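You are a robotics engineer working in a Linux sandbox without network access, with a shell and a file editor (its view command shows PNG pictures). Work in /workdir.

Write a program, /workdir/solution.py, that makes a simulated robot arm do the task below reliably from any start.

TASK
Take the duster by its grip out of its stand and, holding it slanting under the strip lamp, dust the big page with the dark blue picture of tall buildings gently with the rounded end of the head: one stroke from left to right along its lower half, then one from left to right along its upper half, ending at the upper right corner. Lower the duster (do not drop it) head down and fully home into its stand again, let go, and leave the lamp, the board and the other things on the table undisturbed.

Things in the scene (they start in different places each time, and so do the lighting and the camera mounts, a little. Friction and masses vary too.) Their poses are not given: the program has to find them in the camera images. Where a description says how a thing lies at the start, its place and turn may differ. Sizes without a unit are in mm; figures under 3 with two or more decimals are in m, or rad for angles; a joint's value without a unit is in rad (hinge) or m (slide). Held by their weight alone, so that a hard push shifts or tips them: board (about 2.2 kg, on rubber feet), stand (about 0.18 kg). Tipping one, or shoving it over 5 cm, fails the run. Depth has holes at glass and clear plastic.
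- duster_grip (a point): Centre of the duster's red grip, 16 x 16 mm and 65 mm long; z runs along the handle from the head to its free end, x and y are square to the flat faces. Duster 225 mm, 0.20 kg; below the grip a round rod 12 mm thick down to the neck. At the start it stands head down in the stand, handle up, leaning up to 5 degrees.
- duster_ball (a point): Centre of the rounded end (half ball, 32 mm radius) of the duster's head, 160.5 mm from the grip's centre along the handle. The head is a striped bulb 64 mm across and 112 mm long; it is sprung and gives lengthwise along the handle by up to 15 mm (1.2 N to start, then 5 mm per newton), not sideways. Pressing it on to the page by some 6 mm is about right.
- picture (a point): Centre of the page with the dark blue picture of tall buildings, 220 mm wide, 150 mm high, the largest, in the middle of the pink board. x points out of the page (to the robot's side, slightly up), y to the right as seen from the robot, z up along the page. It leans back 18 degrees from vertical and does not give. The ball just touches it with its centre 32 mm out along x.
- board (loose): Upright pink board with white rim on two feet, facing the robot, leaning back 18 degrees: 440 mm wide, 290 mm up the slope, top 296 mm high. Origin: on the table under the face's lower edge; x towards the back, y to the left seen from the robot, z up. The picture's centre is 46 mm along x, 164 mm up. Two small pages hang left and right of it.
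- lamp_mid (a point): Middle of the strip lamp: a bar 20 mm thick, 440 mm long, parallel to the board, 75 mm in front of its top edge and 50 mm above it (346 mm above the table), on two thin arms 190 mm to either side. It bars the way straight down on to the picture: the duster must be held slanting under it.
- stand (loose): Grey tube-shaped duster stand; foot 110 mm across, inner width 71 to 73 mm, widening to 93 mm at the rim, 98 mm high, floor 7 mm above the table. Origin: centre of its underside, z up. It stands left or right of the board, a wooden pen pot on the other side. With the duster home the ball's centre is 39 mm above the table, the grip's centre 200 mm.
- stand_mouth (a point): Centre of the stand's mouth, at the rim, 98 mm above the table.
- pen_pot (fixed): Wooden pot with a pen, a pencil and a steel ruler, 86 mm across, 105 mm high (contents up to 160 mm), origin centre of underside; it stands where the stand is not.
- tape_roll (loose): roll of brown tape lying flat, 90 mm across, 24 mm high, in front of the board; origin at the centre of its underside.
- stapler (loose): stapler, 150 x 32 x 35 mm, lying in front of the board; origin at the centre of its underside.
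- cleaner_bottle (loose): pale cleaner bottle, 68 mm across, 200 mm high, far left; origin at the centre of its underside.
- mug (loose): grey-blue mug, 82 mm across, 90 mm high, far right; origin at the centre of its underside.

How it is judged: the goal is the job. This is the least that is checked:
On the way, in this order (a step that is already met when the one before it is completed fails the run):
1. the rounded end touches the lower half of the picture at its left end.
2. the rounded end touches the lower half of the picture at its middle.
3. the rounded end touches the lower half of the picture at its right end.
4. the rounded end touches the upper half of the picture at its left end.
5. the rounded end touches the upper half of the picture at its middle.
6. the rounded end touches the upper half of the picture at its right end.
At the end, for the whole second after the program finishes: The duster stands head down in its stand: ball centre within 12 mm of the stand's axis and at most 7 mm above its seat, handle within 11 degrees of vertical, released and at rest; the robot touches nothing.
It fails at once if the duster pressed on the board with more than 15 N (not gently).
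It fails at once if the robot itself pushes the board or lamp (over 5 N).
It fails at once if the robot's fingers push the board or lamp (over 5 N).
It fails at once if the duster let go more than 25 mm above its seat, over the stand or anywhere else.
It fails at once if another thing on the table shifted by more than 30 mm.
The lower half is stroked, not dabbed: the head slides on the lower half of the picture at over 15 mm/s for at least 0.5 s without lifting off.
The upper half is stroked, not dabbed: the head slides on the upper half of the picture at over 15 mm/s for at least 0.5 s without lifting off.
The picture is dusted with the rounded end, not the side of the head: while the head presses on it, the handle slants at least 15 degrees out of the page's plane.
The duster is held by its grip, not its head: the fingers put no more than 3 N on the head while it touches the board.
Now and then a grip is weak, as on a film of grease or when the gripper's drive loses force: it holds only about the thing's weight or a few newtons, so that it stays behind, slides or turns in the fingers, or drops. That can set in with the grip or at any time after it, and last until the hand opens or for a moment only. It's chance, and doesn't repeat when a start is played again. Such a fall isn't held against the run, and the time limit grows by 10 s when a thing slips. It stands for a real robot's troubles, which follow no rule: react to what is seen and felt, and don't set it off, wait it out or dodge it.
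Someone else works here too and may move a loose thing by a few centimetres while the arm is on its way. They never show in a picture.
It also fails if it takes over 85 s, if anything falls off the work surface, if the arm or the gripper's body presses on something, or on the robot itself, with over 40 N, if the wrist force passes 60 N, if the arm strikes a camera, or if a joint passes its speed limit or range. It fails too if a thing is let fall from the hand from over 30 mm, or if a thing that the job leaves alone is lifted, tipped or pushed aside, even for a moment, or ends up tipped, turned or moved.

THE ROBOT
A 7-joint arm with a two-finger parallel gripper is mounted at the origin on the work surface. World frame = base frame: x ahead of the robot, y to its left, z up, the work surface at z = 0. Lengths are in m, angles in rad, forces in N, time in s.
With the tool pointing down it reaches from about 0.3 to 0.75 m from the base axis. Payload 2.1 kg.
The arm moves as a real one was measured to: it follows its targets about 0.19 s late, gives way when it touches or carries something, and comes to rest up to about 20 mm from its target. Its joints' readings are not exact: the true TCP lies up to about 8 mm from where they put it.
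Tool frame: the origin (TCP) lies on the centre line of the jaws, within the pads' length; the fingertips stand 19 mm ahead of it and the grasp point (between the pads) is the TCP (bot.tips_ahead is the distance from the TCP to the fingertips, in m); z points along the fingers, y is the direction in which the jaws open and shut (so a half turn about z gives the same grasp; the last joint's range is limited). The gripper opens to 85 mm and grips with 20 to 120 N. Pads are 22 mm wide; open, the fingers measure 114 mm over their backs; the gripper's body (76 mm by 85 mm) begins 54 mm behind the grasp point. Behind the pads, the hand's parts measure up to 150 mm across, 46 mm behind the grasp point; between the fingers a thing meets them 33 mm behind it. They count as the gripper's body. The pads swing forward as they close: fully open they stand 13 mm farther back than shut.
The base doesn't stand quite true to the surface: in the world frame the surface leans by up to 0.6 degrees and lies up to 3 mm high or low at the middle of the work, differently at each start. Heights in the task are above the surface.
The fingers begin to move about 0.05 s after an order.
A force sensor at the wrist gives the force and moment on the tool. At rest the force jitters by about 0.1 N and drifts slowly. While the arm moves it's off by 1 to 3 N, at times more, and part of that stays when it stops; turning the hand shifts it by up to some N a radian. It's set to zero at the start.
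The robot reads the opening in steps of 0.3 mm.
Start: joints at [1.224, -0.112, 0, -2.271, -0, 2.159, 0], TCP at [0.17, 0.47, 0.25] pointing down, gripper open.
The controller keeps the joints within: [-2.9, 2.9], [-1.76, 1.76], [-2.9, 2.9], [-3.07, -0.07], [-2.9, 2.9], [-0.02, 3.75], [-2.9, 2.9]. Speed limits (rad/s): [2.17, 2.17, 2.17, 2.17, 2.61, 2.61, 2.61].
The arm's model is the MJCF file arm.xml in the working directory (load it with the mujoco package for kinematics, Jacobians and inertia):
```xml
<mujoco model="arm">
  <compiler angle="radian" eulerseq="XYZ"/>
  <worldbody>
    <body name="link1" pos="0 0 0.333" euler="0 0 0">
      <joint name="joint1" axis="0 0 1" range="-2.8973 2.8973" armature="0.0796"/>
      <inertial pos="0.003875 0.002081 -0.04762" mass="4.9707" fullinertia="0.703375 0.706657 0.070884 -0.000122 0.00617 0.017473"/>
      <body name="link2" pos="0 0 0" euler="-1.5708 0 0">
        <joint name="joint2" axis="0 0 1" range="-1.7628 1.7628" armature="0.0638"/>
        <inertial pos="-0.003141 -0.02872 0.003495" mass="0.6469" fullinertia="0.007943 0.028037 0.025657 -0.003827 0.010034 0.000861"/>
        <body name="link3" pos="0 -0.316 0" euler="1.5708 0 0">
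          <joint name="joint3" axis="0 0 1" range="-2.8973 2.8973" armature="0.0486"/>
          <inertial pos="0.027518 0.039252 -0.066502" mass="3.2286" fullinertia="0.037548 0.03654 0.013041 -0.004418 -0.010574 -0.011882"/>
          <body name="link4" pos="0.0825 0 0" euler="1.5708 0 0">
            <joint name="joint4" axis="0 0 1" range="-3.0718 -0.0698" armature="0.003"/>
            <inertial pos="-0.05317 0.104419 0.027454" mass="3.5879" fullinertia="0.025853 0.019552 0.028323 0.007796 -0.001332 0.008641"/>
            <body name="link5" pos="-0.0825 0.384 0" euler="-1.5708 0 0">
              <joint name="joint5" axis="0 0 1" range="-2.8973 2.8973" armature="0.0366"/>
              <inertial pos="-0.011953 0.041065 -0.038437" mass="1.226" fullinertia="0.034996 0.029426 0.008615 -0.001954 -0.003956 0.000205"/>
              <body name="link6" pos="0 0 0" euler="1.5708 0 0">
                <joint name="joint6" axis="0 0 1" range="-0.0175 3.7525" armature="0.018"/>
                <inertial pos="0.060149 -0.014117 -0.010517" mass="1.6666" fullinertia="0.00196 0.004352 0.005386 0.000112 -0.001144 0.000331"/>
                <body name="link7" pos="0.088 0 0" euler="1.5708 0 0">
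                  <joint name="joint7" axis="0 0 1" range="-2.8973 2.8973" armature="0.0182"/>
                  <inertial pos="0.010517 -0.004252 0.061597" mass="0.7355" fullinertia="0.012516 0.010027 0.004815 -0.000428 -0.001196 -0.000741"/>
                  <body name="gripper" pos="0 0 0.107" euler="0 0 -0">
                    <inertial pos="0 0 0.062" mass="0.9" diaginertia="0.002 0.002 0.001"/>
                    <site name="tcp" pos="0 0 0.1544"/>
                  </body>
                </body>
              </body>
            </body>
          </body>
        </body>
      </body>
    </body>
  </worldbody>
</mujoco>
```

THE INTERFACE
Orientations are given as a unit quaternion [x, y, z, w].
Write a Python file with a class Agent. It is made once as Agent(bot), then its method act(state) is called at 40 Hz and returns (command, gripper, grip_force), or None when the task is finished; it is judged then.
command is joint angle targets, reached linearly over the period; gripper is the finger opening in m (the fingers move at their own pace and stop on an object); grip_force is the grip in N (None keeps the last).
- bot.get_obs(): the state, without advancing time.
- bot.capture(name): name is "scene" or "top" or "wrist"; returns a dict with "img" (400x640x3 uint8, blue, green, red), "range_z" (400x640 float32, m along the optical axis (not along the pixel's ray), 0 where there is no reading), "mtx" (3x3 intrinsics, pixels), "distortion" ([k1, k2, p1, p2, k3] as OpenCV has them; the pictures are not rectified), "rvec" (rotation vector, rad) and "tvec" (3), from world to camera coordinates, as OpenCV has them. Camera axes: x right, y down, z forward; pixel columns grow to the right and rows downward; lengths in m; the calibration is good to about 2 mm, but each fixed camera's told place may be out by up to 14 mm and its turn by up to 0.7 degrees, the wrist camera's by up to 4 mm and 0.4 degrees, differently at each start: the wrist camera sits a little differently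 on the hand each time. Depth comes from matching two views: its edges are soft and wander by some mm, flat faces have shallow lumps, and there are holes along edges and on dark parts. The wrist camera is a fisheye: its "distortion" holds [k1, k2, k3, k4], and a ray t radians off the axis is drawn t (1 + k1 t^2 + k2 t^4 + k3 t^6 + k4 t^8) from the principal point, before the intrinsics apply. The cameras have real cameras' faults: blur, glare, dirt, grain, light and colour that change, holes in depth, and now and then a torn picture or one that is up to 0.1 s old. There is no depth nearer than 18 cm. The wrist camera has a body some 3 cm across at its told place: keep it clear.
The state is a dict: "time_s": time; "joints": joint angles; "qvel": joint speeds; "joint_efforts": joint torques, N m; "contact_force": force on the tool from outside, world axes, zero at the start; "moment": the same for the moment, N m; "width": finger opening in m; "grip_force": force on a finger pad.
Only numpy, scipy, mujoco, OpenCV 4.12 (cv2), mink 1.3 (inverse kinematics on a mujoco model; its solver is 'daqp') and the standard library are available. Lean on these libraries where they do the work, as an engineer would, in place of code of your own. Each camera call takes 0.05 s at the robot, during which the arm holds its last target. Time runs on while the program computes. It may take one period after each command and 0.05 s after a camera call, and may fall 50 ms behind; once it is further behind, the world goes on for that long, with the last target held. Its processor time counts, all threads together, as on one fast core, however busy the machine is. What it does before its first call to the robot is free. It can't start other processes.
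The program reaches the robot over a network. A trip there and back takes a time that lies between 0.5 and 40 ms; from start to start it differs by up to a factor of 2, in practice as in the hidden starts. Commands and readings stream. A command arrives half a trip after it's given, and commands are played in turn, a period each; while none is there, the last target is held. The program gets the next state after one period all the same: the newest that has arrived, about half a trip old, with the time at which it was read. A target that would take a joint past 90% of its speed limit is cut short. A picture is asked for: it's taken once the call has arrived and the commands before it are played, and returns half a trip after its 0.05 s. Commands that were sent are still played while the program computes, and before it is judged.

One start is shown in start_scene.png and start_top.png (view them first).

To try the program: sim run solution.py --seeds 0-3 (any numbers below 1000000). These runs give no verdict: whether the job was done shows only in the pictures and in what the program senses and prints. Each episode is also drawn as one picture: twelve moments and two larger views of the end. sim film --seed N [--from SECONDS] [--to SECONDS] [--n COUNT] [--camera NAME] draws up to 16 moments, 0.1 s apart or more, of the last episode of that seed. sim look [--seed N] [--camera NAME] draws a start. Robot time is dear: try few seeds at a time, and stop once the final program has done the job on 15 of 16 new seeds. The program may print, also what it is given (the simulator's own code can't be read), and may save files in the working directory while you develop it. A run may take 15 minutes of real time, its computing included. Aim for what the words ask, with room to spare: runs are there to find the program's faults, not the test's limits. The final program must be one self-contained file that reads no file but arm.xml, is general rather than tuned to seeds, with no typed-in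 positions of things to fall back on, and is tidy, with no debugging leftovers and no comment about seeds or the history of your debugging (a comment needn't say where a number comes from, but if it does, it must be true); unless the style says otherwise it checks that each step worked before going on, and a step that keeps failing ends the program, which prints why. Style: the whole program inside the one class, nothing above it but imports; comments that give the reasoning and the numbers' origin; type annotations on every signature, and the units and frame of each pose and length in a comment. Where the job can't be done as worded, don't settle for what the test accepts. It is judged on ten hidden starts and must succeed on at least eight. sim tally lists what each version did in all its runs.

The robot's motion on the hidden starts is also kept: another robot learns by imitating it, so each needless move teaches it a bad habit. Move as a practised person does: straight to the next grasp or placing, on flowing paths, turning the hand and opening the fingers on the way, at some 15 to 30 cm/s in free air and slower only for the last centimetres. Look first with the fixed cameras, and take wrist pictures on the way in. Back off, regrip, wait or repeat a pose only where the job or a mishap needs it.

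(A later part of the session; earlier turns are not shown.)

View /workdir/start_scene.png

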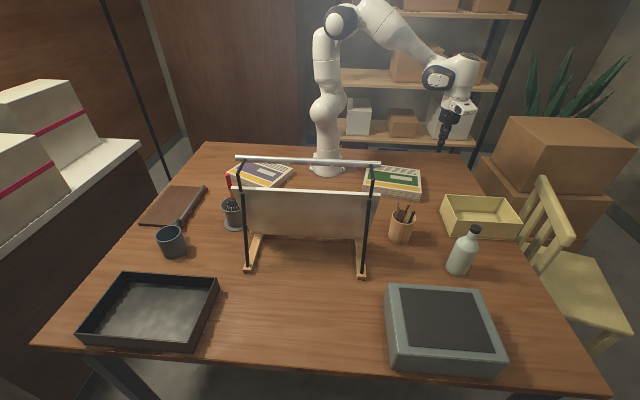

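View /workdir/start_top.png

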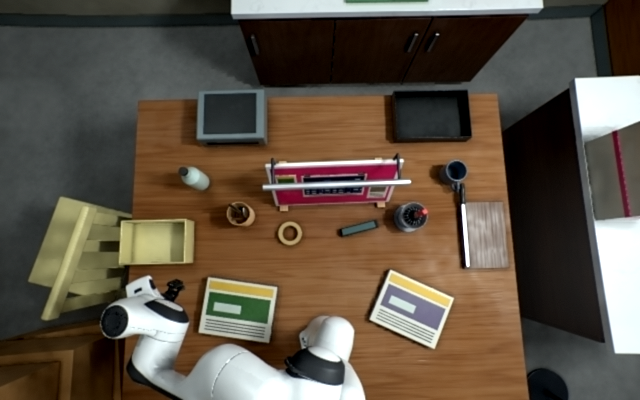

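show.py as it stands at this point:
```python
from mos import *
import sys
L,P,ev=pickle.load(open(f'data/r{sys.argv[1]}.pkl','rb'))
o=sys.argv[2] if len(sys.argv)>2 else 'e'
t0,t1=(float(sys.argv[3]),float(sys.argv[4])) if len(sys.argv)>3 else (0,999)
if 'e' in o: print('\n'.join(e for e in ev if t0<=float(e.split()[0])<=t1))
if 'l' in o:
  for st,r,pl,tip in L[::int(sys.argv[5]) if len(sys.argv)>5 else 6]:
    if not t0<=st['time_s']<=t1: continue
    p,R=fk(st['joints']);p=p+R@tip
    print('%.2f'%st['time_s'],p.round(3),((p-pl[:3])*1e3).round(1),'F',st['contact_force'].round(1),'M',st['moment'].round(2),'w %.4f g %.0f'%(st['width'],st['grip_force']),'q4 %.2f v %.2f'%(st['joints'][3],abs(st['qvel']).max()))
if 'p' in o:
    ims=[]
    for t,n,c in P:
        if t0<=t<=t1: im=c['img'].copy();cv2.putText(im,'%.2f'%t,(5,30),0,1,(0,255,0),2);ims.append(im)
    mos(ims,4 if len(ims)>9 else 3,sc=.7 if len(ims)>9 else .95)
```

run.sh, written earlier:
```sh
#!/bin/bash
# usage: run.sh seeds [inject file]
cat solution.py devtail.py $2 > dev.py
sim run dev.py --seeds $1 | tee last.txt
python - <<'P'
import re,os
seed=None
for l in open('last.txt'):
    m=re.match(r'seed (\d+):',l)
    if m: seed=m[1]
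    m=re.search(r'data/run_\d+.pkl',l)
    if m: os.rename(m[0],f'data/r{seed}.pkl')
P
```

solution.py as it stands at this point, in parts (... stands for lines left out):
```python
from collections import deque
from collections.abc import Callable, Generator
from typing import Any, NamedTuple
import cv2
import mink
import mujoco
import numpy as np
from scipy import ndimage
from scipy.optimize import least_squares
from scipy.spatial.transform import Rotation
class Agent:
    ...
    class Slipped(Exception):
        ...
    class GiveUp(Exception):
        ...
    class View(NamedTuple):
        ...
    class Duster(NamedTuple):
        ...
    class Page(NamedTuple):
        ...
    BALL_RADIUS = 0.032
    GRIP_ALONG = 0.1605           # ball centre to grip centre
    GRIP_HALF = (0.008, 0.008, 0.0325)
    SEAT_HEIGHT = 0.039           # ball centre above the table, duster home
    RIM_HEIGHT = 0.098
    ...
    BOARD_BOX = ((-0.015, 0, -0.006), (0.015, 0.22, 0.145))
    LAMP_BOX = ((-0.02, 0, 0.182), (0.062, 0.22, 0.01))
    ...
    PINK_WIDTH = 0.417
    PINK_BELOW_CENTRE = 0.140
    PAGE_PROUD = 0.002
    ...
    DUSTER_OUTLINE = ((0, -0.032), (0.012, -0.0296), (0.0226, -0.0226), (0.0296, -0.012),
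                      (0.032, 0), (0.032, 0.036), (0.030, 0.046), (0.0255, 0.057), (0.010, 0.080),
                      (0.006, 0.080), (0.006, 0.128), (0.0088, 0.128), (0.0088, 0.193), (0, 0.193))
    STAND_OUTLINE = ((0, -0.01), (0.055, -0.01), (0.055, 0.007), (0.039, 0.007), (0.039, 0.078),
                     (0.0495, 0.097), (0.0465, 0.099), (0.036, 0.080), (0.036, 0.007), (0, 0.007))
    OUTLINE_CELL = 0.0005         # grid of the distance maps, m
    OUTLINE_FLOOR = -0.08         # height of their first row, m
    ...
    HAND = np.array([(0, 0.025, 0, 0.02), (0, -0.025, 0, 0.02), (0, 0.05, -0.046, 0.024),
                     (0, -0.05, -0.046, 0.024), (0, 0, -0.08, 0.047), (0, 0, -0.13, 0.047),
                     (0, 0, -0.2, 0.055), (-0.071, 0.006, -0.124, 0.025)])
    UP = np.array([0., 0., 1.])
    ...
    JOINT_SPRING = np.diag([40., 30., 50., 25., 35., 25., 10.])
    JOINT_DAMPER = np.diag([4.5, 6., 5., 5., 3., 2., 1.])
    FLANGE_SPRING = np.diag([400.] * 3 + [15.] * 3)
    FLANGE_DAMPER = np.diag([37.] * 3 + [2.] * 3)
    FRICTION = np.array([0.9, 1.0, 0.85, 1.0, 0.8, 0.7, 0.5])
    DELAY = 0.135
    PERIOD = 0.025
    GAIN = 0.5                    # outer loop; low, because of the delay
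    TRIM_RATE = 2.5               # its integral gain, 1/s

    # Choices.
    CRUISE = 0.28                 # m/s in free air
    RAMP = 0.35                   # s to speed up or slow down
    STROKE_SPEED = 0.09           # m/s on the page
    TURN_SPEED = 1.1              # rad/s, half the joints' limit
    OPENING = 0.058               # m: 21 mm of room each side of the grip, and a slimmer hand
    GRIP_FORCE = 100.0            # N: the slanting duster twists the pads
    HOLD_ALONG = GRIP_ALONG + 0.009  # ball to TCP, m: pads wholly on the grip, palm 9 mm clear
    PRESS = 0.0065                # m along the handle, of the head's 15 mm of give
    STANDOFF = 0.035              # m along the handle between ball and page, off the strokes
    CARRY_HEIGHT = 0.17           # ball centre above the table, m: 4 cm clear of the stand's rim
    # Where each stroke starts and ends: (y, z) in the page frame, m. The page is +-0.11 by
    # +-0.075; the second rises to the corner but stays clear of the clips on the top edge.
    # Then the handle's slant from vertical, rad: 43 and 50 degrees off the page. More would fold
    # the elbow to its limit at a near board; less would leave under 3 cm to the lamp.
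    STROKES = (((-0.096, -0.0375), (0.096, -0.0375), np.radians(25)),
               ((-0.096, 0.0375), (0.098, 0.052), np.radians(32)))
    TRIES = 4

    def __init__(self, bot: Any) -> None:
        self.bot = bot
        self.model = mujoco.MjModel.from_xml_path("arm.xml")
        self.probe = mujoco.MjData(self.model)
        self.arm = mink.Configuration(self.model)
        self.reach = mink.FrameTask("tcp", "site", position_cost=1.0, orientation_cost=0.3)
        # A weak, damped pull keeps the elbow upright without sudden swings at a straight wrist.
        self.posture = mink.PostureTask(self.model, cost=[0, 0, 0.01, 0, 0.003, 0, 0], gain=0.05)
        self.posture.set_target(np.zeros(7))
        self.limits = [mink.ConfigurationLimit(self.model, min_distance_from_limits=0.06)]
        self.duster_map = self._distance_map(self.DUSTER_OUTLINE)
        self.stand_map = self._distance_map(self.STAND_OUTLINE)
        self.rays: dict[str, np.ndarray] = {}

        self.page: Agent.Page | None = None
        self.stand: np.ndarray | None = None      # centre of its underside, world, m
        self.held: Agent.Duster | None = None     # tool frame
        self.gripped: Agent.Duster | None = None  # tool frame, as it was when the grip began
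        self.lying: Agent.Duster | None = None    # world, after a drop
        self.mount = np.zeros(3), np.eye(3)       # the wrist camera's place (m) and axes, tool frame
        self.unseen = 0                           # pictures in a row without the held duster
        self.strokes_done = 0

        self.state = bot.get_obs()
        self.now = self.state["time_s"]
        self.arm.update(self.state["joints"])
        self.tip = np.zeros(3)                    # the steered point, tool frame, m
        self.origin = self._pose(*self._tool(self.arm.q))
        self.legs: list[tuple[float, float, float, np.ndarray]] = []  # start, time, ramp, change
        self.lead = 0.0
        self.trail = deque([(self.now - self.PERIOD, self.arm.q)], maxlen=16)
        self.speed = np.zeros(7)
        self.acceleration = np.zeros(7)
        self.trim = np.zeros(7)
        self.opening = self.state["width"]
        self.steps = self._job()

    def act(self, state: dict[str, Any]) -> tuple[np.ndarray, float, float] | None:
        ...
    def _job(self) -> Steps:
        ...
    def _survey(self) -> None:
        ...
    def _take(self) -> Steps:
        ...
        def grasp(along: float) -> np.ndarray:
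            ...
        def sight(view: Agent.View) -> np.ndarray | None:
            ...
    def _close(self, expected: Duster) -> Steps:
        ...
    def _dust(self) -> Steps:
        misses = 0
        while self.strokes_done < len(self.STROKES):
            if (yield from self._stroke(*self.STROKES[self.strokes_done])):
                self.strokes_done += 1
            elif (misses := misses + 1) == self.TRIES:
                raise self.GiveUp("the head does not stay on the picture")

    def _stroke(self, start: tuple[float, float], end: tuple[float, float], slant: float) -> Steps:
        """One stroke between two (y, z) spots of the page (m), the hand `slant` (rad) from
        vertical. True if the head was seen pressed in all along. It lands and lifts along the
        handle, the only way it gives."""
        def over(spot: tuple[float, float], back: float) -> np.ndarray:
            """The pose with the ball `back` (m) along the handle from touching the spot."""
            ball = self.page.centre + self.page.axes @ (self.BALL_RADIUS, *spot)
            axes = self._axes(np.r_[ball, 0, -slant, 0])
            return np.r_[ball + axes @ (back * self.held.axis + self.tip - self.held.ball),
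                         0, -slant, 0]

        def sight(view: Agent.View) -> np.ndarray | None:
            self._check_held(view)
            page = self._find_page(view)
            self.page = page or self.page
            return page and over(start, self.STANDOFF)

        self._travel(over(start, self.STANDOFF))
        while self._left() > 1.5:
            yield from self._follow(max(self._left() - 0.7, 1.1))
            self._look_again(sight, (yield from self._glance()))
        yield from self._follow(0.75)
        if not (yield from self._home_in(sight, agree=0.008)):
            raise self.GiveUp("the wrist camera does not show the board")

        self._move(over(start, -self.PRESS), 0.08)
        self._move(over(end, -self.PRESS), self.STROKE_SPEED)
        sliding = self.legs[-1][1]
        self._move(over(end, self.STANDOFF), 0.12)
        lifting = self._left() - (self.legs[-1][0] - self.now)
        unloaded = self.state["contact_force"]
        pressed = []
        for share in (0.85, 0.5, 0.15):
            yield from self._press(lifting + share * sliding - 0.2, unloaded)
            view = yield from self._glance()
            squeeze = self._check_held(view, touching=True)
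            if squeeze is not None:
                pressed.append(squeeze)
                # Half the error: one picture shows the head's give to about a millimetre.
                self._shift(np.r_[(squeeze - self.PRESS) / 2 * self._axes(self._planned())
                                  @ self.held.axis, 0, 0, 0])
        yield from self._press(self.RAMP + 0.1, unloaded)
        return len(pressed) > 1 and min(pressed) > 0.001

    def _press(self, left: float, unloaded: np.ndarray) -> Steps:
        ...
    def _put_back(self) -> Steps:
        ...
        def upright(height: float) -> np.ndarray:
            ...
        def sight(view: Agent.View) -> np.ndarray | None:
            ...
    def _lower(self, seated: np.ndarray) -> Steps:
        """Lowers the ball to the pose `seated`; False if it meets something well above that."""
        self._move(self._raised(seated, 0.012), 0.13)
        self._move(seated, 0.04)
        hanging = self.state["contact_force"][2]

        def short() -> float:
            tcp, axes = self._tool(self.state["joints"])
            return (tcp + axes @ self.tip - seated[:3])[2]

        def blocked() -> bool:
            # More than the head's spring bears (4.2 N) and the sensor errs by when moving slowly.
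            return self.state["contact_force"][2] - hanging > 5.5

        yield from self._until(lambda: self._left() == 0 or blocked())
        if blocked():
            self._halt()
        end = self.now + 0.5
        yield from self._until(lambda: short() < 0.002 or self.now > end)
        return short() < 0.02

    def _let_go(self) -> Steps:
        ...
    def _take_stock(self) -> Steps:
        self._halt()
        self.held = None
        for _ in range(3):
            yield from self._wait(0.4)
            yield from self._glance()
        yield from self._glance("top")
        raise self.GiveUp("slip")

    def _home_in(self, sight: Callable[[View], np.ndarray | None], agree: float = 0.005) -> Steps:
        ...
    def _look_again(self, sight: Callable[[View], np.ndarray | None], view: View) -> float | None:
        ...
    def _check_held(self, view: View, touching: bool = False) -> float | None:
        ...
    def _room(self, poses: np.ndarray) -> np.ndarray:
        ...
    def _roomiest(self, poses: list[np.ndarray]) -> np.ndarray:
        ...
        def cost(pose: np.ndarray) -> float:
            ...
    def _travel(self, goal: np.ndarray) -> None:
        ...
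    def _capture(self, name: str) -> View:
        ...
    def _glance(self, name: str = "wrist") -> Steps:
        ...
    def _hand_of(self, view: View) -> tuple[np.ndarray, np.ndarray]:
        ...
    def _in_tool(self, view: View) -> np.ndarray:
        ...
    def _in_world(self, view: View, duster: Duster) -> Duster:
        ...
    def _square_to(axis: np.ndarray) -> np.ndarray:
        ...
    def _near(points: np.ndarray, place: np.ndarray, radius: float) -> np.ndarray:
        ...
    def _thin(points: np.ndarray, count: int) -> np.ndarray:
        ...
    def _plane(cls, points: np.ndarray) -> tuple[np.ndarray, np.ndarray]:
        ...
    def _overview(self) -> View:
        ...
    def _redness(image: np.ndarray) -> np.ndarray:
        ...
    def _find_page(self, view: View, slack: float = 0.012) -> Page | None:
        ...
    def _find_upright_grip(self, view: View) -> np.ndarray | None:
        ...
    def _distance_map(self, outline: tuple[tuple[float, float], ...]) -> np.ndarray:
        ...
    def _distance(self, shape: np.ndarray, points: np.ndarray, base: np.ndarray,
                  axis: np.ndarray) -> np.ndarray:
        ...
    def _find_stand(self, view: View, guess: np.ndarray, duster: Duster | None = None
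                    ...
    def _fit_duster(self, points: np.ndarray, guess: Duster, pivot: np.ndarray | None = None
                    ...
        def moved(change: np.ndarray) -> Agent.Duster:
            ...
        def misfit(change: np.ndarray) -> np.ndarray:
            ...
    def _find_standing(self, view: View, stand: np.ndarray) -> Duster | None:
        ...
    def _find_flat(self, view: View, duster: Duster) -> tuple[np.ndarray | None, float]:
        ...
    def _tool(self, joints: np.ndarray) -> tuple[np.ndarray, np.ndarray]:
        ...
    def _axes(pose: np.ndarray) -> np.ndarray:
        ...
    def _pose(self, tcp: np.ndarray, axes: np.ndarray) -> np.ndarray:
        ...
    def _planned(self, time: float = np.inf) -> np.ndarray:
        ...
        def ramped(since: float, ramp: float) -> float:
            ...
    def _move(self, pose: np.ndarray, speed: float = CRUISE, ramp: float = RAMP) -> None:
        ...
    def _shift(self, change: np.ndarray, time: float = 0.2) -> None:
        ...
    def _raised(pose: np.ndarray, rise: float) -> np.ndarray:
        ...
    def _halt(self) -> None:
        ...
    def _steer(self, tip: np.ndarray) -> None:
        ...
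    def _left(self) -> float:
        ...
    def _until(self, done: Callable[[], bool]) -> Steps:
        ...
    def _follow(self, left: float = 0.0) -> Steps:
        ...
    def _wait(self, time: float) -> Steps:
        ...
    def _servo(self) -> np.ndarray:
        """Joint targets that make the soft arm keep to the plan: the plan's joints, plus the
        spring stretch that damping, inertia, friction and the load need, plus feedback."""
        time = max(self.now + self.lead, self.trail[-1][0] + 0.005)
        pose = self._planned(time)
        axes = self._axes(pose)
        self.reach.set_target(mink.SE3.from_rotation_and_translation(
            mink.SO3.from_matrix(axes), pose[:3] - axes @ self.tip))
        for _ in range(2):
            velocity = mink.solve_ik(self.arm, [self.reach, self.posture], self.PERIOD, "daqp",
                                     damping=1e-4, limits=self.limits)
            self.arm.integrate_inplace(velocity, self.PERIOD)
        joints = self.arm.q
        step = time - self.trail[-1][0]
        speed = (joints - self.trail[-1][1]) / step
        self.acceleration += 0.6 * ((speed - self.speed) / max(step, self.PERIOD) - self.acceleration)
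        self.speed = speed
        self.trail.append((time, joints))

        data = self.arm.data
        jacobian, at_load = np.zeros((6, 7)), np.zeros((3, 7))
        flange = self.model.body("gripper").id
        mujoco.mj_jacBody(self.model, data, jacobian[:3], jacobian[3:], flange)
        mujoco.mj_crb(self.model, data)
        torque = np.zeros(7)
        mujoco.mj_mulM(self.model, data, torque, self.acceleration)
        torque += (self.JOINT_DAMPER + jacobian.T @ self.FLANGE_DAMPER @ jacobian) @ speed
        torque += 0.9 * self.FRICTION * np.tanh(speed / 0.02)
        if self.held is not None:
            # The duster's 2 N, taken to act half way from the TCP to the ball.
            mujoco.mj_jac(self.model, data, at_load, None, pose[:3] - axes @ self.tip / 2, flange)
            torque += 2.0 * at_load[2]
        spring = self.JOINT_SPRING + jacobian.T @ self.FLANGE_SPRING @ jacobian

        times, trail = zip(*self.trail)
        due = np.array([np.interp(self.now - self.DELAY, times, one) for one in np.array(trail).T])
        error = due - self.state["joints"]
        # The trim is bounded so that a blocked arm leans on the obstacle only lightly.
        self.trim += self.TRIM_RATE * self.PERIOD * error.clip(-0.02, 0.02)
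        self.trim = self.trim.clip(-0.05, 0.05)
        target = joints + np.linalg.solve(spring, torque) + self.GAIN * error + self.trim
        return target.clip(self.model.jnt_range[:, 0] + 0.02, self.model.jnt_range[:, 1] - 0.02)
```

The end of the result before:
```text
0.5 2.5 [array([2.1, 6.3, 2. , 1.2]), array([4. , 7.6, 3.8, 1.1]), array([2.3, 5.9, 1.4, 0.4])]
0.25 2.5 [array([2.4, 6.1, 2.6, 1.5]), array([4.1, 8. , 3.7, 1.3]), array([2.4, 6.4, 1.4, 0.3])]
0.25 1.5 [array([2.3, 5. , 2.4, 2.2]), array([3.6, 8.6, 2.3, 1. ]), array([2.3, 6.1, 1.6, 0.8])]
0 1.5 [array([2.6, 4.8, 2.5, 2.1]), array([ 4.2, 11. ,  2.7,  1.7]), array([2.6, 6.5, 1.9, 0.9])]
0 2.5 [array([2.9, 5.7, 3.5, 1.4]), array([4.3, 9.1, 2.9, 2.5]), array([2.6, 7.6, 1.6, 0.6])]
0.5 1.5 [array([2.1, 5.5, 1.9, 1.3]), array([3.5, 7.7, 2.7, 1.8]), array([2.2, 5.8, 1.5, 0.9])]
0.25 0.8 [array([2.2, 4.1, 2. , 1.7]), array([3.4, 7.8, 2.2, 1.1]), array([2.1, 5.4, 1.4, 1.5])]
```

```bash
cd /workdir; cat > ed.py <<'E'
s=open('/workdir/solution.py').read()
def rep(a,b):
    global s
    assert s.count(a)==1,(a,s.count(a));s=s.replace(a,b)
def cut(a,b,new):
    global s
    i=s.index(a);j=s.index(b,i);s=s[:i]+new+s[j:]
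def save(): open('/workdir/solution.py','w').write(s)
E
python - <<'E'
from ed import *
rep("GAIN = 0.5 ","GAIN = 0.4 ");rep("TRIM_RATE = 2.5","TRIM_RATE = 1.5")
cut("    # Then the handle's slant","    TRIES","""    # Then the least slant of the handle from vertical (rad) that leaves 3 cm to the lamp.
    STROKES = (((-0.096, -0.0375), (0.096, -0.0375), np.radians(24)),
               ((-0.096, 0.0375), (0.098, 0.052), np.radians(31)))
""")
rep("""end: tuple[float, float], slant: float) -> Steps:
        \"\"\"One stroke between two (y, z) spots of the page (m), the hand `slant` (rad) from
        vertical. True if the head was seen pressed in all along. It lands and lifts along the
        handle, the only way it gives.\"\"\"
""","""end: tuple[float, float], least: float) -> Steps:
        \"\"\"One stroke between two (y, z) spots of the page (m), the hand at least `least` (rad)
        from vertical. True if the head was seen pressed in all along. It lands and lifts along the
        handle, the only way it gives.\"\"\"
        # The squarer the handle to the page, the softer the touch; but by the arm's model the elbow
        # nears its limit at 26 degrees with the picture 0.55 m away, and 1 degree later each 1 cm.
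        allowed = np.radians(26 + 100 * (np.hypot(*self.page.centre[:2]) - 0.55))
        slant = np.clip(allowed, least, np.radians(38))

""")
rep("""        pressed = []
""","""        self.pressing = True
        pressed = []
""")
rep("""        return len(pressed) > 1""","""        self.pressing = False
        return len(pressed) > 1""")
rep("""        self.strokes_done = 0
""","""        self.pressing = False                     # a stroke is under way
        self.strokes_done = 0
""")
rep("""        spring = self.JOINT_SPRING""","""        if self.pressing:
            # The page pushes back with some 3.5 N, building up over the first 4 mm.
            out = self.page.axes[:, 0]
            ball = pose[:3] + axes @ (self.held.ball - self.tip)
            depth = self.BALL_RADIUS - (ball - self.page.centre) @ out
            mujoco.mj_jac(self.model, data, at_load, None, ball, flange)
            torque -= 3.5 * np.clip(depth / 0.004, 0, 1) * out @ at_load
        spring = self.JOINT_SPRING""")
rep("""        self._halt()
        self.held = None
""","""        self._halt()
        self.pressing = False
        self.held = None
""")
save()
E
./run.sh 0-2; python show.py 0 el 0 99 8
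```

```text
seed 0: ran (23.57 s, 0.05 s of it while the program computed)
  peaks (forces smoothed over 0.04 s; joint_speed as a share of its limit): {'wrist_N': 6.43, 'joint_speed': 0.73}
  printed:
    data/run_217097242.pkl t=22.2 strokes 2
seed 1: ran (20.96 s, 0.05 s of it while the program computed)
  peaks (forces smoothed over 0.04 s; joint_speed as a share of its limit): {'wrist_N': 5.34, 'joint_speed': 0.54}
  printed:
    data/run_217090755.pkl t=19.6 strokes 2
seed 2: ran (20.42 s, 0.07 s of it while the program computed)
  peaks (forces smoothed over 0.04 s; joint_speed as a share of its limit): {'wrist_N': 4.74, 'joint_speed': 0.55}
  printed:
    data/run_217088391.pkl t=19.0 strokes 2
seed 0 drawn, picture: /workdir/pics/film_13_0.png
seed 1 drawn, picture: /workdir/pics/film_13_1.png
seed 2 drawn, picture: /workdir/pics/film_13_2.png
3 run
0.17 _find_page [ 0.5768 -0.1517  0.1692] [-0.9479  0.1126  0.298 ]
0.17 == _take
0.17 _move [ 0.3513 -0.3292  0.3411  0.      0.0005  1.545 ] room 0.101
0.17 _move [ 0.5557 -0.4398  0.3515  0.      0.      1.7167] room 0.037
0.17 _move [ 0.5557 -0.4398  0.2715  0.      0.      1.7167] room 0.022
4.26 _find_stand [ 0.5575 -0.4487  0.006 ]
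4.26 _find_standing Duster(ball=array([ 0.5572, -0.4505,  0.0461]), axis=array([-0.007 ,  0.0237,  0.9997]))
4.26 _find_page None None
4.26 _find_flat (array([ 0.1107,  0.9936, -0.0228]), np.float64(0.8176254597284464))
4.26 _look_again 0.008748131897620784
4.55 _find_stand [ 0.555  -0.4515  0.0085]
4.55 _find_standing Duster(ball=array([ 0.5567, -0.4515,  0.0454]), axis=array([-0.0077,  0.0287,  0.9996]))
4.55 _find_flat (array([ 0.1157,  0.9929, -0.0277]), np.float64(0.5779406784675593))
4.55 _look_again 0.0010469569238993756
4.55 _move [ 0.5554 -0.4466  0.2148 -0.0176 -0.024   0.5613] room 0.003
4.55 == _close
6.90 _move [ 0.5567 -0.4515  0.1764 -0.0175 -0.0241  0.5655] room 0.014
7.39 _check_held 0.0 [-0.003  -0.0008  0.1696] [ 0.022   0.0004 -0.9998]
7.39 == _stroke
7.39 _move [ 0.3884 -0.3917  0.1764 -0.0157 -0.0751  0.5089] room 0.098
7.39 _move [ 0.5325 -0.0504  0.1765  0.     -0.5348  0.    ] room 0.025
8.24 _check_held 0.0 [-0.0025 -0.0011  0.1693] [ 0.0192  0.0036 -0.9998]
8.24 _find_page None None
8.24 _look_again None
8.89 _check_held 0.0 [-0.0025 -0.0011  0.1695] [ 0.0187  0.0022 -0.9998]
8.89 _find_page None None
8.89 _look_again None
9.23 _check_held 0.0 [-0.0029 -0.0009  0.1694] [ 0.0223  0.001  -0.9998]
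9.23 _find_page None None
9.23 _look_again None
9.50 _check_held 0.0 [-0.0028 -0.0009  0.1693] [ 0.0206  0.0023 -0.9998]
9.50 _find_page [ 0.5764 -0.1421  0.1796] [-0.9504  0.0974  0.2953]
9.50 _look_again 0.011295188659943499
9.77 _check_held 0.0 [-0.0026 -0.0009  0.1692] [ 0.0207  0.0016 -0.9998]
9.77 _find_page [ 0.578  -0.1406  0.1821] [-0.9507  0.0992  0.2939]
9.77 _look_again 0.002837803047694917
9.77 _move [ 0.5516 -0.0426  0.1498  0.     -0.5348  0.    ] room -0.005
9.77 _move [ 0.5318 -0.2354  0.1525  0.     -0.5348  0.    ] room -0.005
9.77 _move [ 0.5131 -0.2272  0.1887  0.     -0.5348  0.    ] room 0.025
11.14 _check_held 0.0026 [-0.0042 -0.0013  0.1692] [ 0.03    0.0052 -0.9995]
11.89 _check_held 0.005 [-0.0045 -0.0011  0.1692] [ 0.0306  0.0032 -0.9995]
12.63 _check_held 0.0055 [-0.0046 -0.0007  0.1692] [ 0.0324 -0.0016 -0.9995]
12.91 == _stroke
12.91 _move [ 0.5552 -0.0422  0.2587  0.     -0.5411  0.    ] room 0.025
13.45 _check_held 0.0 [-0.003  -0.0009  0.1694] [ 0.0239  0.0014 -0.9997]
13.45 _find_page [ 0.575  -0.1407  0.1782] [-0.949   0.1002  0.2988]
13.45 _look_again 0.007161685367325702
13.72 _check_held 0.0 [-0.003  -0.0009  0.1695] [ 0.0233  0.0016 -0.9997]
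13.72 _find_page [ 0.577  -0.142   0.1806] [-0.9499  0.1004  0.296 ]
13.72 _look_again 0.003377112901127798
13.72 _move [ 0.5729 -0.0449  0.2197  0.     -0.5411  0.    ] room -0.005
13.72 _move [ 0.5574 -0.2398  0.2377  0.     -0.5411  0.    ] room -0.005
13.72 _move [ 0.5385 -0.2318  0.2738  0.     -0.5411  0.    ] room 0.014
15.09 _check_held 0.003 [-0.0042 -0.0012  0.1694] [ 0.0299  0.0037 -0.9995]
15.87 _check_held 0.0047 [-0.0045 -0.0011  0.1694] [ 0.0312  0.0044 -0.9995]
16.61 _check_held 0.0063 [-0.0049 -0.0009  0.1694] [ 0.0357  0.0026 -0.9994]
16.88 == _put_back
16.88 _move [ 0.4614 -0.4229  0.1969 -0.0022 -0.0862  0.0023] room 0.028
16.88 _move [ 0.5582 -0.4552  0.1886 -0.0025 -0.0357  0.0025] room 0.032
16.88 _move [ 0.5582 -0.4552  0.1466 -0.0025 -0.0357  0.0025] room 0.023
17.93 _check_held 0.0 [-0.0027 -0.0009  0.1694] [ 0.0205  0.0024 -0.9998]
17.93 _find_stand None
17.93 _look_again None
18.19 _check_held 0.0 [-0.0028 -0.0008  0.1696] [ 0.0217  0.0013 -0.9998]
18.19 _find_stand [ 0.5562 -0.4501  0.0046]
18.19 _look_again 0.004809016123247157
18.47 _check_held 0.0 [-0.0026 -0.001   0.1696] [ 0.0211  0.0034 -0.9998]
18.47 _find_stand [ 0.5591 -0.4447  0.0184]
18.47 _look_again 0.015041302307340161
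18.74 _check_held 0.0 [-0.0025 -0.0007  0.1695] [ 0.019  -0.0009 -0.9998]
18.74 _find_stand [ 0.5558 -0.4508  0.0067]
18.74 _look_again 0.013490854947522866
19.01 _check_held 0.0 [-0.0027 -0.0009  0.1697] [ 0.0214  0.0009 -0.9998]
19.01 _find_stand [ 0.5561 -0.4511  0.0061]
19.01 _look_again 0.0008331131405239338
19.01 == _lower
19.01 _move [ 0.5577 -0.4535  0.0553 -0.0008 -0.0214  0.0025] room 0.025
19.01 _move [ 0.5577 -0.4535  0.0433 -0.0008 -0.0214  0.0025] room 0.025
21.13 == _let_go
21.38 _move [ 0.5537 -0.4499  0.2927 -0.0008 -0.0214  0.0023] room 0.024
22.20 _find_stand [ 0.5586 -0.4498  0.0081]
22.20 _find_standing Duster(ball=array([ 0.5552, -0.4499,  0.0449]), axis=array([-0.0579,  0.0562,  0.9967]))
0.00 [0.17  0.47  0.248] [0. 0. 0.] F [0. 0. 0.] M [-0. -0. -0.] w 0.0855 g 0 q4 -2.27 v 0.01
0.37 [0.17  0.47  0.247] [-0.2  0.3 -0.5] F [-0.3  0.6  0.8] M [ 0.03  0.01 -0.  ] w 0.0722 g 0 q4 -2.27 v 0.03
0.57 [0.174 0.449 0.245] [-1.8  4.8 -6.1] F [-0.7  3.1 -2.3] M [0.23 0.06 0.  ] w 0.0578 g 0 q4 -2.32 v 0.54
0.77 [0.19  0.395 0.253] [ 2.   3.3 -4.3] F [-1.8 -0.5  1.6] M [-0.   -0.05  0.  ] w 0.0578 g 0 q4 -2.46 v 0.82
0.97 [0.201 0.338 0.262] [ 0.8  0.8 -1.6] F [-1.4 -0.9 -0.8] M [-0.02 -0.01  0.01] w 0.0578 g 0 q4 -2.57 v 0.76
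1.17 [0.211 0.284 0.267] [-1.6  1.2 -2.4] F [ 0.2 -0.  -0.8] M [ 0.    0.01 -0.  ] w 0.0578 g 0 q4 -2.67 v 0.69
1.37 [0.224 0.23  0.273] [-1.1  1.2 -2.8] F [-0.2  2.1 -0.8] M [-0.   -0.02  0.  ] w 0.0578 g 0 q4 -2.74 v 0.63
1.57 [0.236 0.175 0.28 ] [-1.   1.  -2.1] F [-0.7  0.2  0.1] M [-0.01 -0.01 -0.01] w 0.0578 g 0 q4 -2.78 v 0.69
1.77 [0.248 0.121 0.287] [-1.6  1.1 -1.7] F [-0.5  2.  -0.9] M [-0.03  0.01  0.  ] w 0.0578 g 0 q4 -2.81 v 0.78
1.97 [0.26  0.067 0.293] [-2.1  1.3 -1.9] F [ 1.1 -0.9 -0.4] M [-0.02  0.01  0.01] w 0.0578 g 0 q4 -2.81 v 0.83
2.17 [0.272 0.013 0.3  ] [-1.9  1.3 -1.7] F [-0.5  0.1 -0.6] M [-0.02 -0.01  0.  ] w 0.0578 g 0 q4 -2.78 v 0.81
2.37 [ 0.284 -0.042  0.307] [-2.2  1.1 -0.9] F [-0.6  0.3 -0.4] M [-0.04  0.01  0.  ] w 0.0578 g 0 q4 -2.73 v 0.74
2.57 [ 0.297 -0.096  0.314] [-1.7  1.2 -0.4] F [ 0.2 -0.3  0.6] M [-0.03  0.01 -0.01] w 0.0578 g 0 q4 -2.66 v 0.65
2.77 [ 0.309 -0.151  0.32 ] [-1.8  0.3 -0.1] F [ 1.4  1.6 -1.3] M [-0.03  0.02 -0.  ] w 0.0578 g 0 q4 -2.58 v 0.65
2.97 [ 0.321 -0.205  0.327] [-1.8  0.6  0.2] F [0.7 0.5 0.8] M [-0.04  0.03  0.  ] w 0.0578 g 0 q4 -2.48 v 0.71
3.17 [ 0.334 -0.259  0.333] [-1.6  0.5  0.3] F [-0.5 -0.1 -0.8] M [-0.05  0.02 -0.  ] w 0.0578 g 0 q4 -2.35 v 0.75
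3.37 [ 0.348 -0.313  0.34 ] [-2.5 -0.5  0.4] F [-1.  -1.9 -0.1] M [-0.16  0.17 -0.  ] w 0.0578 g 0 q4 -2.21 v 0.76
3.57 [ 0.384 -0.35   0.344] [-3.  -1.6  0.6] F [-0.6 -2.3 -0.2] M [-0.14  0.14 -0.  ] w 0.0578 g 0 q4 -2.05 v 0.94
3.77 [ 0.436 -0.374  0.345] [-0.1  1.1 -0.2] F [ 0.6 -0.3  0.4] M [-0.05  0.01 -0.  ] w 0.0578 g 0 q4 -1.84 v 1.08
3.97 [ 0.484 -0.402  0.347] [-1.4 -0.2 -0.9] F [-0.3 -0.1 -0.6] M [-0.07  0.02 -0.  ] w 0.0578 g 0 q4 -1.61 v 1.29
4.17 [ 0.523 -0.423  0.334] [-25.   12.6 -12.8] F [-0.3 -1.6  0.6] M [-0.04  0.09  0.02] w 0.0578 g 0 q4 -1.35 v 1.24
4.46 [ 0.561 -0.446  0.331] [ 5.7 -5.  11.2] F [0.5 0.4 0.2] M [-0.05  0.04 -0.02] w 0.0578 g 0 q4 -1.13 v 0.07
4.75 [ 0.555 -0.447  0.308] [-0.2 -3.4  6.7] F [-1.1 -1.3  2. ] M [-0.04  0.08  0.01] w 0.0578 g 0 q4 -1.26 v 1.32
4.95 [ 0.556 -0.448  0.281] [ 1.2 -2.9 -2.1] F [ 0.1  0.2 -0.9] M [-0.02  0.04  0.08] w 0.0578 g 0 q4 -1.33 v 0.29
5.15 [ 0.556 -0.448  0.272] [ 1.1 -2.7 -1.5] F [-1.5 -0.4 -1. ] M [-0.02  0.04  0.01] w 0.0578 g 0 q4 -1.36 v 0.97
5.35 [ 0.556 -0.448  0.267] [ 1.1 -2.5  2.5] F [0.3 0.1 1. ] M [-0.01  0.05 -0.  ] w 0.0578 g 0 q4 -1.37 v 1.12
5.55 [ 0.555 -0.446  0.258] [ 0.3 -0.9  1.8] F [0.2 0.4 1.2] M [ 0.    0.05 -0.01] w 0.0578 g 0 q4 -1.39 v 1.09
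5.75 [ 0.554 -0.446  0.249] [-0.8 -0.3  1.7] F [ 0.4 -0.7  0.6] M [ 0.02  0.07 -0.01] w 0.0578 g 0 q4 -1.41 v 1.09
5.95 [ 0.555 -0.446  0.24 ] [-0.7 -0.5  1.8] F [ 1.5 -0.2  0.8] M [-0.    0.08 -0.01] w 0.0578 g 0 q4 -1.43 v 1.10
6.15 [ 0.555 -0.447  0.231] [-0.2 -0.6  1. ] F [-0.   0.   0.7] M [ 0.02  0.07 -0.02] w 0.0578 g 0 q4 -1.44 v 1.09
6.35 [ 0.555 -0.447  0.221] [ 0.1 -0.6  0.6] F [ 0.  -0.7  0.7] M [ 0.03  0.09 -0.02] w 0.0578 g 0 q4 -1.45 v 1.08
6.55 [ 0.556 -0.447  0.216] [ 0.1 -0.6  0.3] F [-0.2 -1.1 -0.6] M [ 0.02  0.1  -0.03] w 0.0578 g 0 q4 -1.45 v 0.31
6.75 [ 0.557 -0.446  0.215] [1.1 0.8 0.5] F [ 0.5 -0.3 -0.2] M [0.05 0.1  0.  ] w 0.0361 g 0 q4 -1.45 v 0.07
6.95 [ 0.558 -0.451  0.046] [1.6 1.  0.3] F [ 0.4 -0.2  0.5] M [ 0.08  0.01 -0.01] w 0.0146 g 97 q4 -1.45 v 0.06
7.15 [ 0.559 -0.451  0.047] [ 2.3  0.2 -0.6] F [ 0.5 -0.  -2.4] M [ 0.03  0.1  -0.01] w 0.0146 g 97 q4 -1.45 v 0.06
7.44 [ 0.56  -0.453  0.089] [ 2.9 -1.2 -2.8] F [-0.5  1.  -3.1] M [ 0.05  0.14 -0.01] w 0.0146 g 97 q4 -1.38 v 0.58
7.64 [ 0.559 -0.452  0.132] [ 2.6 -0.4  0.7] F [ 0.  -0.8 -2.4] M [ 0.04  0.08 -0.01] w 0.0146 g 97 q4 -1.30 v 0.51
7.84 [ 0.555 -0.45   0.168] [ 4.1 -0.8  0.8] F [ 1.9 -0.2 -1. ] M [ 0.06 -0.04 -0.01] w 0.0146 g 97 q4 -1.23 v 0.27
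8.04 [ 0.527 -0.443  0.184] [16.8 -8.4  7.8] F [ 0.5  0.  -6.4] M [ 0.19  0.12 -0.  ] w 0.0146 g 97 q4 -1.37 v 1.16
8.34 [ 0.477 -0.452  0.26 ] [ 46.3 -44.7  83.9] F [-1.1 -2.9  8.3] M [-0.17  0.19 -0.06] w 0.0146 g 97 q4 -1.72 v 1.30
8.54 [ 0.411 -0.396  0.213] [ 12.4 -17.1  36.6] F [-1.7 -3.2 -0.5] M [-0.14  0.58 -0.09] w 0.0146 g 97 q4 -2.02 v 1.58
8.74 [ 0.404 -0.323  0.151] [-10.1   7.  -25.4] F [ 1.6  0.4 -5.7] M [ 0.44  0.45 -0.  ] w 0.0146 g 97 q4 -2.28 v 0.87
9.04 [ 0.448 -0.255  0.182] [ 1.  -2.4  5.2] F [-0.6 -1.9  1.4] M [ 0.19  0.67 -0.07] w 0.0146 g 97 q4 -2.45 v 0.67
9.33 [ 0.475 -0.177  0.174] [-3.9  0.7 -2.1] F [ 1.8  1.3 -3.1] M [0.64 0.78 0.12] w 0.0146 g 97 q4 -2.63 v 0.53
9.62 [ 0.507 -0.103  0.172] [-3.3 -1.2 -4.7] F [ 2.   0.1 -1.4] M [0.3  1.24 0.04] w 0.0146 g 97 q4 -2.74 v 0.37
9.92 [ 0.53  -0.04   0.182] [ 0.5  4.3 -1.2] F [ 0.2  2.4 -2.4] M [0.44 1.25 0.21] w 0.0146 g 97 q4 -2.79 v 0.21
10.12 [ 0.53  -0.044  0.184] [-0.3 -1.8 -0.7] F [ 0.7 -0.8 -2.1] M [ 0.06  1.38 -0.05] w 0.0146 g 97 q4 -2.79 v 0.14
10.32 [ 0.53  -0.044  0.18 ] [-3.1 -3.  -1.9] F [-0.2 -1.1 -1.4] M [ 0.08  1.39 -0.02] w 0.0146 g 97 q4 -2.79 v 0.15
10.52 [ 0.537 -0.041  0.167] [-3.3  0.7 -1.7] F [ 0.4 -0.6 -1.5] M [0.13 1.36 0.02] w 0.0146 g 97 q4 -2.79 v 0.30
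10.72 [ 0.547 -0.042  0.154] [-1.5  0.6 -1.4] F [ 0.7 -0.4 -0.9] M [0.15 1.34 0.04] w 0.0146 g 97 q4 -2.79 v 0.26
10.92 [ 0.55  -0.051  0.148] [-0.6  3.  -2.2] F [-2.2  1.  -1.2] M [0.68 2.41 0.29] w 0.0146 g 98 q4 -2.79 v 0.08
11.22 [ 0.547 -0.078  0.149] [-0.4  2.7 -1.5] F [-4.2  1.2 -1.5] M [0.64 2.5  0.18] w 0.0146 g 98 q4 -2.79 v 0.16
11.42 [ 0.546 -0.095  0.15 ] [-0.3  2.9 -0.1] F [-3.5  0.1 -1.4] M [0.74 2.47 0.2 ] w 0.0146 g 98 q4 -2.78 v 0.12
11.62 [ 0.544 -0.114  0.149] [-0.5  2.1  0. ] F [-4.   0.6 -0.2] M [0.81 2.54 0.18] w 0.0146 g 98 q4 -2.77 v 0.13
11.92 [ 0.541 -0.142  0.149] [-0.8  1.2 -0.5] F [-2.8  1.1  0.3] M [0.9  2.53 0.16] w 0.0146 g 98 q4 -2.76 v 0.15
12.12 [ 0.539 -0.159  0.149] [-1.1  2.  -0.6] F [-3.4  1.  -0. ] M [0.91 2.51 0.12] w 0.0146 g 98 q4 -2.75 v 0.13
12.32 [ 0.538 -0.178  0.149] [-1.2  1.4 -0.5] F [-3.6  1.4 -0.5] M [0.95 2.58 0.09] w 0.0146 g 98 q4 -2.74 v 0.14
12.52 [ 0.535 -0.196  0.149] [-1.7  0.9 -0.8] F [-4.   2.1 -0.4] M [0.97 2.57 0.06] w 0.0146 g 98 q4 -2.73 v 0.14
12.81 [ 0.533 -0.222  0.149] [-1.6  0.9 -0.8] F [-4.2  1.6 -0.2] M [1.05 2.57 0.02] w 0.0146 g 98 q4 -2.71 v 0.13
13.01 [ 0.529 -0.235  0.155] [-0.1 -1.1 -2.4] F [-1.6 -0.9 -1.7] M [ 0.79  2.11 -0.04] w 0.0146 g 98 q4 -2.70 v 0.21
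13.21 [ 0.522 -0.234  0.177] [ 2.5 -4.8  0.7] F [ 0.4 -1.7 -1.4] M [ 0.45  1.29 -0.07] w 0.0146 g 98 q4 -2.70 v 0.39
13.50 [ 0.526 -0.181  0.208] [ 0.6 -4.9  2.4] F [-0.5 -0.1 -2.3] M [ 0.44  1.34 -0.01] w 0.0146 g 98 q4 -2.68 v 0.48
13.79 [ 0.541 -0.104  0.233] [ 1.4 -2.2  1. ] F [-0.4 -1.5 -0.4] M [0.39 1.29 0.09] w 0.0146 g 98 q4 -2.65 v 0.39
13.99 [ 0.548 -0.06   0.248] [-0.3 -4.  -0.2] F [-0.8  0.8  0.1] M [0.32 1.34 0.1 ] w 0.0146 g 98 q4 -2.62 v 0.31
14.19 [ 0.554 -0.043  0.258] [1.2 0.7 3.2] F [ 0.5  0.2 -0.1] M [0.18 1.24 0.05] w 0.0146 g 98 q4 -2.58 v 0.06
14.39 [ 0.558 -0.045  0.246] [-1.2 -1.2  1.3] F [ 0.3 -1.  -1.3] M [ 0.08  1.36 -0.01] w 0.0146 g 98 q4 -2.59 v 0.26
14.59 [ 0.566 -0.045  0.23 ] [-0.5 -0.8 -0.5] F [ 0.6 -0.1 -1.9] M [ 0.1   1.37 -0.01] w 0.0146 g 98 q4 -2.61 v 0.25
14.79 [ 0.573 -0.049  0.221] [ 0.9  1.7 -0.6] F [-2.7  1.2 -0.7] M [0.63 2.36 0.28] w 0.0146 g 98 q4 -2.61 v 0.07
14.99 [ 0.572 -0.062  0.221] [ 1.8 13.6 -1.7] F [-3.7  1.1 -0.6] M [0.67 2.49 0.27] w 0.0146 g 98 q4 -2.61 v 0.11
15.29 [ 0.57  -0.091  0.224] [ 1.   2.7 -0.4] F [-3.5  1.6 -1. ] M [0.73 2.54 0.22] w 0.0146 g 98 q4 -2.60 v 0.12
15.49 [ 0.569 -0.109  0.226] [0.8 2.6 0.9] F [-4.   1.   0.1] M [0.78 2.56 0.2 ] w 0.0146 g 98 q4 -2.60 v 0.13
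15.69 [ 0.568 -0.128  0.227] [0.6 1.8 0.5] F [-3.2  0.7 -1. ] M [0.81 2.54 0.17] w 0.0146 g 98 q4 -2.59 v 0.13
15.99 [ 0.565 -0.156  0.229] [0.3 0.8 0.2] F [-4.1  0.9 -0. ] M [0.85 2.58 0.11] w 0.0146 g 98 q4 -2.57 v 0.09
16.19 [ 0.564 -0.173  0.23 ] [0.4 1.9 0. ] F [-3.3  1.1 -0.7] M [0.93 2.62 0.12] w 0.0146 g 98 q4 -2.56 v 0.15
16.39 [ 0.563 -0.191  0.231] [0.3 1.4 0. ] F [-4.8  0.4 -0.1] M [0.97 2.67 0.08] w 0.0146 g 98 q4 -2.54 v 0.14
16.68 [ 0.56  -0.218  0.234] [-0.1  0.2  0.2] F [-5.   1.1  0. ] M [0.96 2.64 0.01] w 0.0146 g 98 q4 -2.52 v 0.10
16.88 [ 0.558 -0.235  0.236] [-0.6 -0.1 -0.9] F [-1.9 -0.  -1.1] M [ 0.88  2.36 -0.03] w 0.0146 g 98 q4 -2.50 v 0.13
17.08 [ 0.55  -0.24   0.251] [-0.1 -3.7 -0.7] F [ 0.8 -1.8 -1. ] M [ 0.46  1.25 -0.05] w 0.0146 g 98 q4 -2.48 v 0.29
17.28 [ 0.538 -0.242  0.269] [ 0.4 -0.6  3.9] F [-0.7  1.9 -0.3] M [0.76 1.17 0.14] w 0.0146 g 98 q4 -2.45 v 0.47
17.48 [ 0.518 -0.281  0.254] [-1.2  1.1  2.5] F [ 1.5  1.  -3. ] M [0.6  1.   0.02] w 0.0146 g 98 q4 -2.34 v 0.81
17.68 [ 0.498 -0.334  0.233] [-0.9 -2.6  0.2] F [-1.   0.6 -1.6] M [0.46 0.68 0.  ] w 0.0146 g 98 q4 -2.16 v 0.92
17.98 [ 0.47  -0.403  0.207] [-2.1 -1.8  2. ] F [-1.1  0.  -0.7] M [ 0.23  0.5  -0.04] w 0.0146 g 98 q4 -1.87 v 1.15
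18.27 [ 0.494 -0.438  0.19 ] [-22.3   3.2  -1.9] F [ 0.1 -1.5 -3.2] M [ 0.16  0.27 -0.01] w 0.0146 g 98 q4 -1.55 v 1.26
18.57 [ 0.548 -0.447  0.176] [-10.    6.    4.3] F [ 1.  -0.3 -0.9] M [ 0.02 -0.1  -0.01] w 0.0146 g 98 q4 -1.21 v 0.90
18.87 [ 0.561 -0.453  0.148] [ 0.8 -4.6 -8.2] F [ 0.9 -0.9 -3.4] M [-0.11 -0.06 -0.01] w 0.0146 g 98 q4 -1.19 v 0.08
19.16 [ 0.559 -0.455  0.144] [ 0.9 -3.1 -2.1] F [-0.8 -0.7 -1.6] M [ 0.08  0.14 -0.  ] w 0.0146 g 98 q4 -1.20 v 0.11
19.36 [ 0.559 -0.456  0.142] [ 1.2 -2.5 -2.4] F [ 0.  -1.1 -2.7] M [ 0.02  0.11 -0.01] w 0.0146 g 98 q4 -1.21 v 0.04
19.56 [ 0.562 -0.454  0.139] [ 4.  -0.7  2. ] F [ 0.6 -1.  -0.5] M [ 0.05  0.11 -0.  ] w 0.0146 g 98 q4 -1.23 v 0.23
19.76 [ 0.561 -0.454  0.114] [ 3.2 -0.4  1. ] F [-0.1 -1.1 -1.9] M [ 0.02  0.12 -0.01] w 0.0146 g 98 q4 -1.30 v 0.37
19.96 [ 0.559 -0.453  0.088] [1.1 0.5 1.2] F [ 0.3 -1.2 -1.3] M [ 0.03  0.13 -0.01] w 0.0146 g 98 q4 -1.37 v 0.30
20.16 [ 0.558 -0.452  0.066] [0.5 1.5 3.3] F [ 0.3 -1.7 -2. ] M [ 0.04  0.14 -0.01] w 0.0146 g 98 q4 -1.41 v 0.24
20.36 [ 0.558 -0.452  0.051] [0.6 1.4 1.5] F [-0.1 -0.9 -2.5] M [ 0.03  0.13 -0.  ] w 0.0146 g 98 q4 -1.43 v 0.08
20.56 [ 0.558 -0.453  0.046] [0.5 0.8 1.6] F [ 0.4 -0.5 -0.6] M [0.13 0.13 0.  ] w 0.0146 g 98 q4 -1.44 v 0.04
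20.76 [ 0.558 -0.453  0.046] [0.6 0.7 2.5] F [ 0.3 -0.4  0.3] M [ 0.18  0.25 -0.  ] w 0.0146 g 98 q4 -1.44 v 0.01
20.96 [ 0.558 -0.453  0.046] [0.6 0.7 2.5] F [ 0.2 -0.4  0.4] M [ 0.2   0.23 -0.  ] w 0.0146 g 98 q4 -1.44 v 0.01
21.16 [ 0.558 -0.453  0.046] [0.6 0.7 2.5] F [ 0.2 -0.4  0.5] M [ 0.22  0.22 -0.01] w 0.0146 g 98 q4 -1.44 v 0.00
21.36 [ 0.558 -0.453  0.045] [0.1 0.4 1.9] F [ 0.4 -0.6  0.5] M [0.04 0.11 0.  ] w 0.0330 g 0 q4 -1.44 v 0.01
21.56 [ 0.554 -0.451  0.213] [-0.6  0.4 -0.1] F [ 0.3 -0.6 -0.3] M [ 0.04  0.09 -0.02] w 0.0578 g 0 q4 -1.44 v 0.00
21.76 [ 0.556 -0.452  0.223] [ 1.5 -1.1 -6.1] F [ 0.7  0.  -1.3] M [ 0.05  0.09 -0.01] w 0.0578 g 0 q4 -1.42 v 0.30
21.96 [ 0.556 -0.452  0.262] [ 2.1 -2.  -3.5] F [1.  0.3 0. ] M [ 0.04  0.08 -0.01] w 0.0578 g 0 q4 -1.36 v 0.46
```

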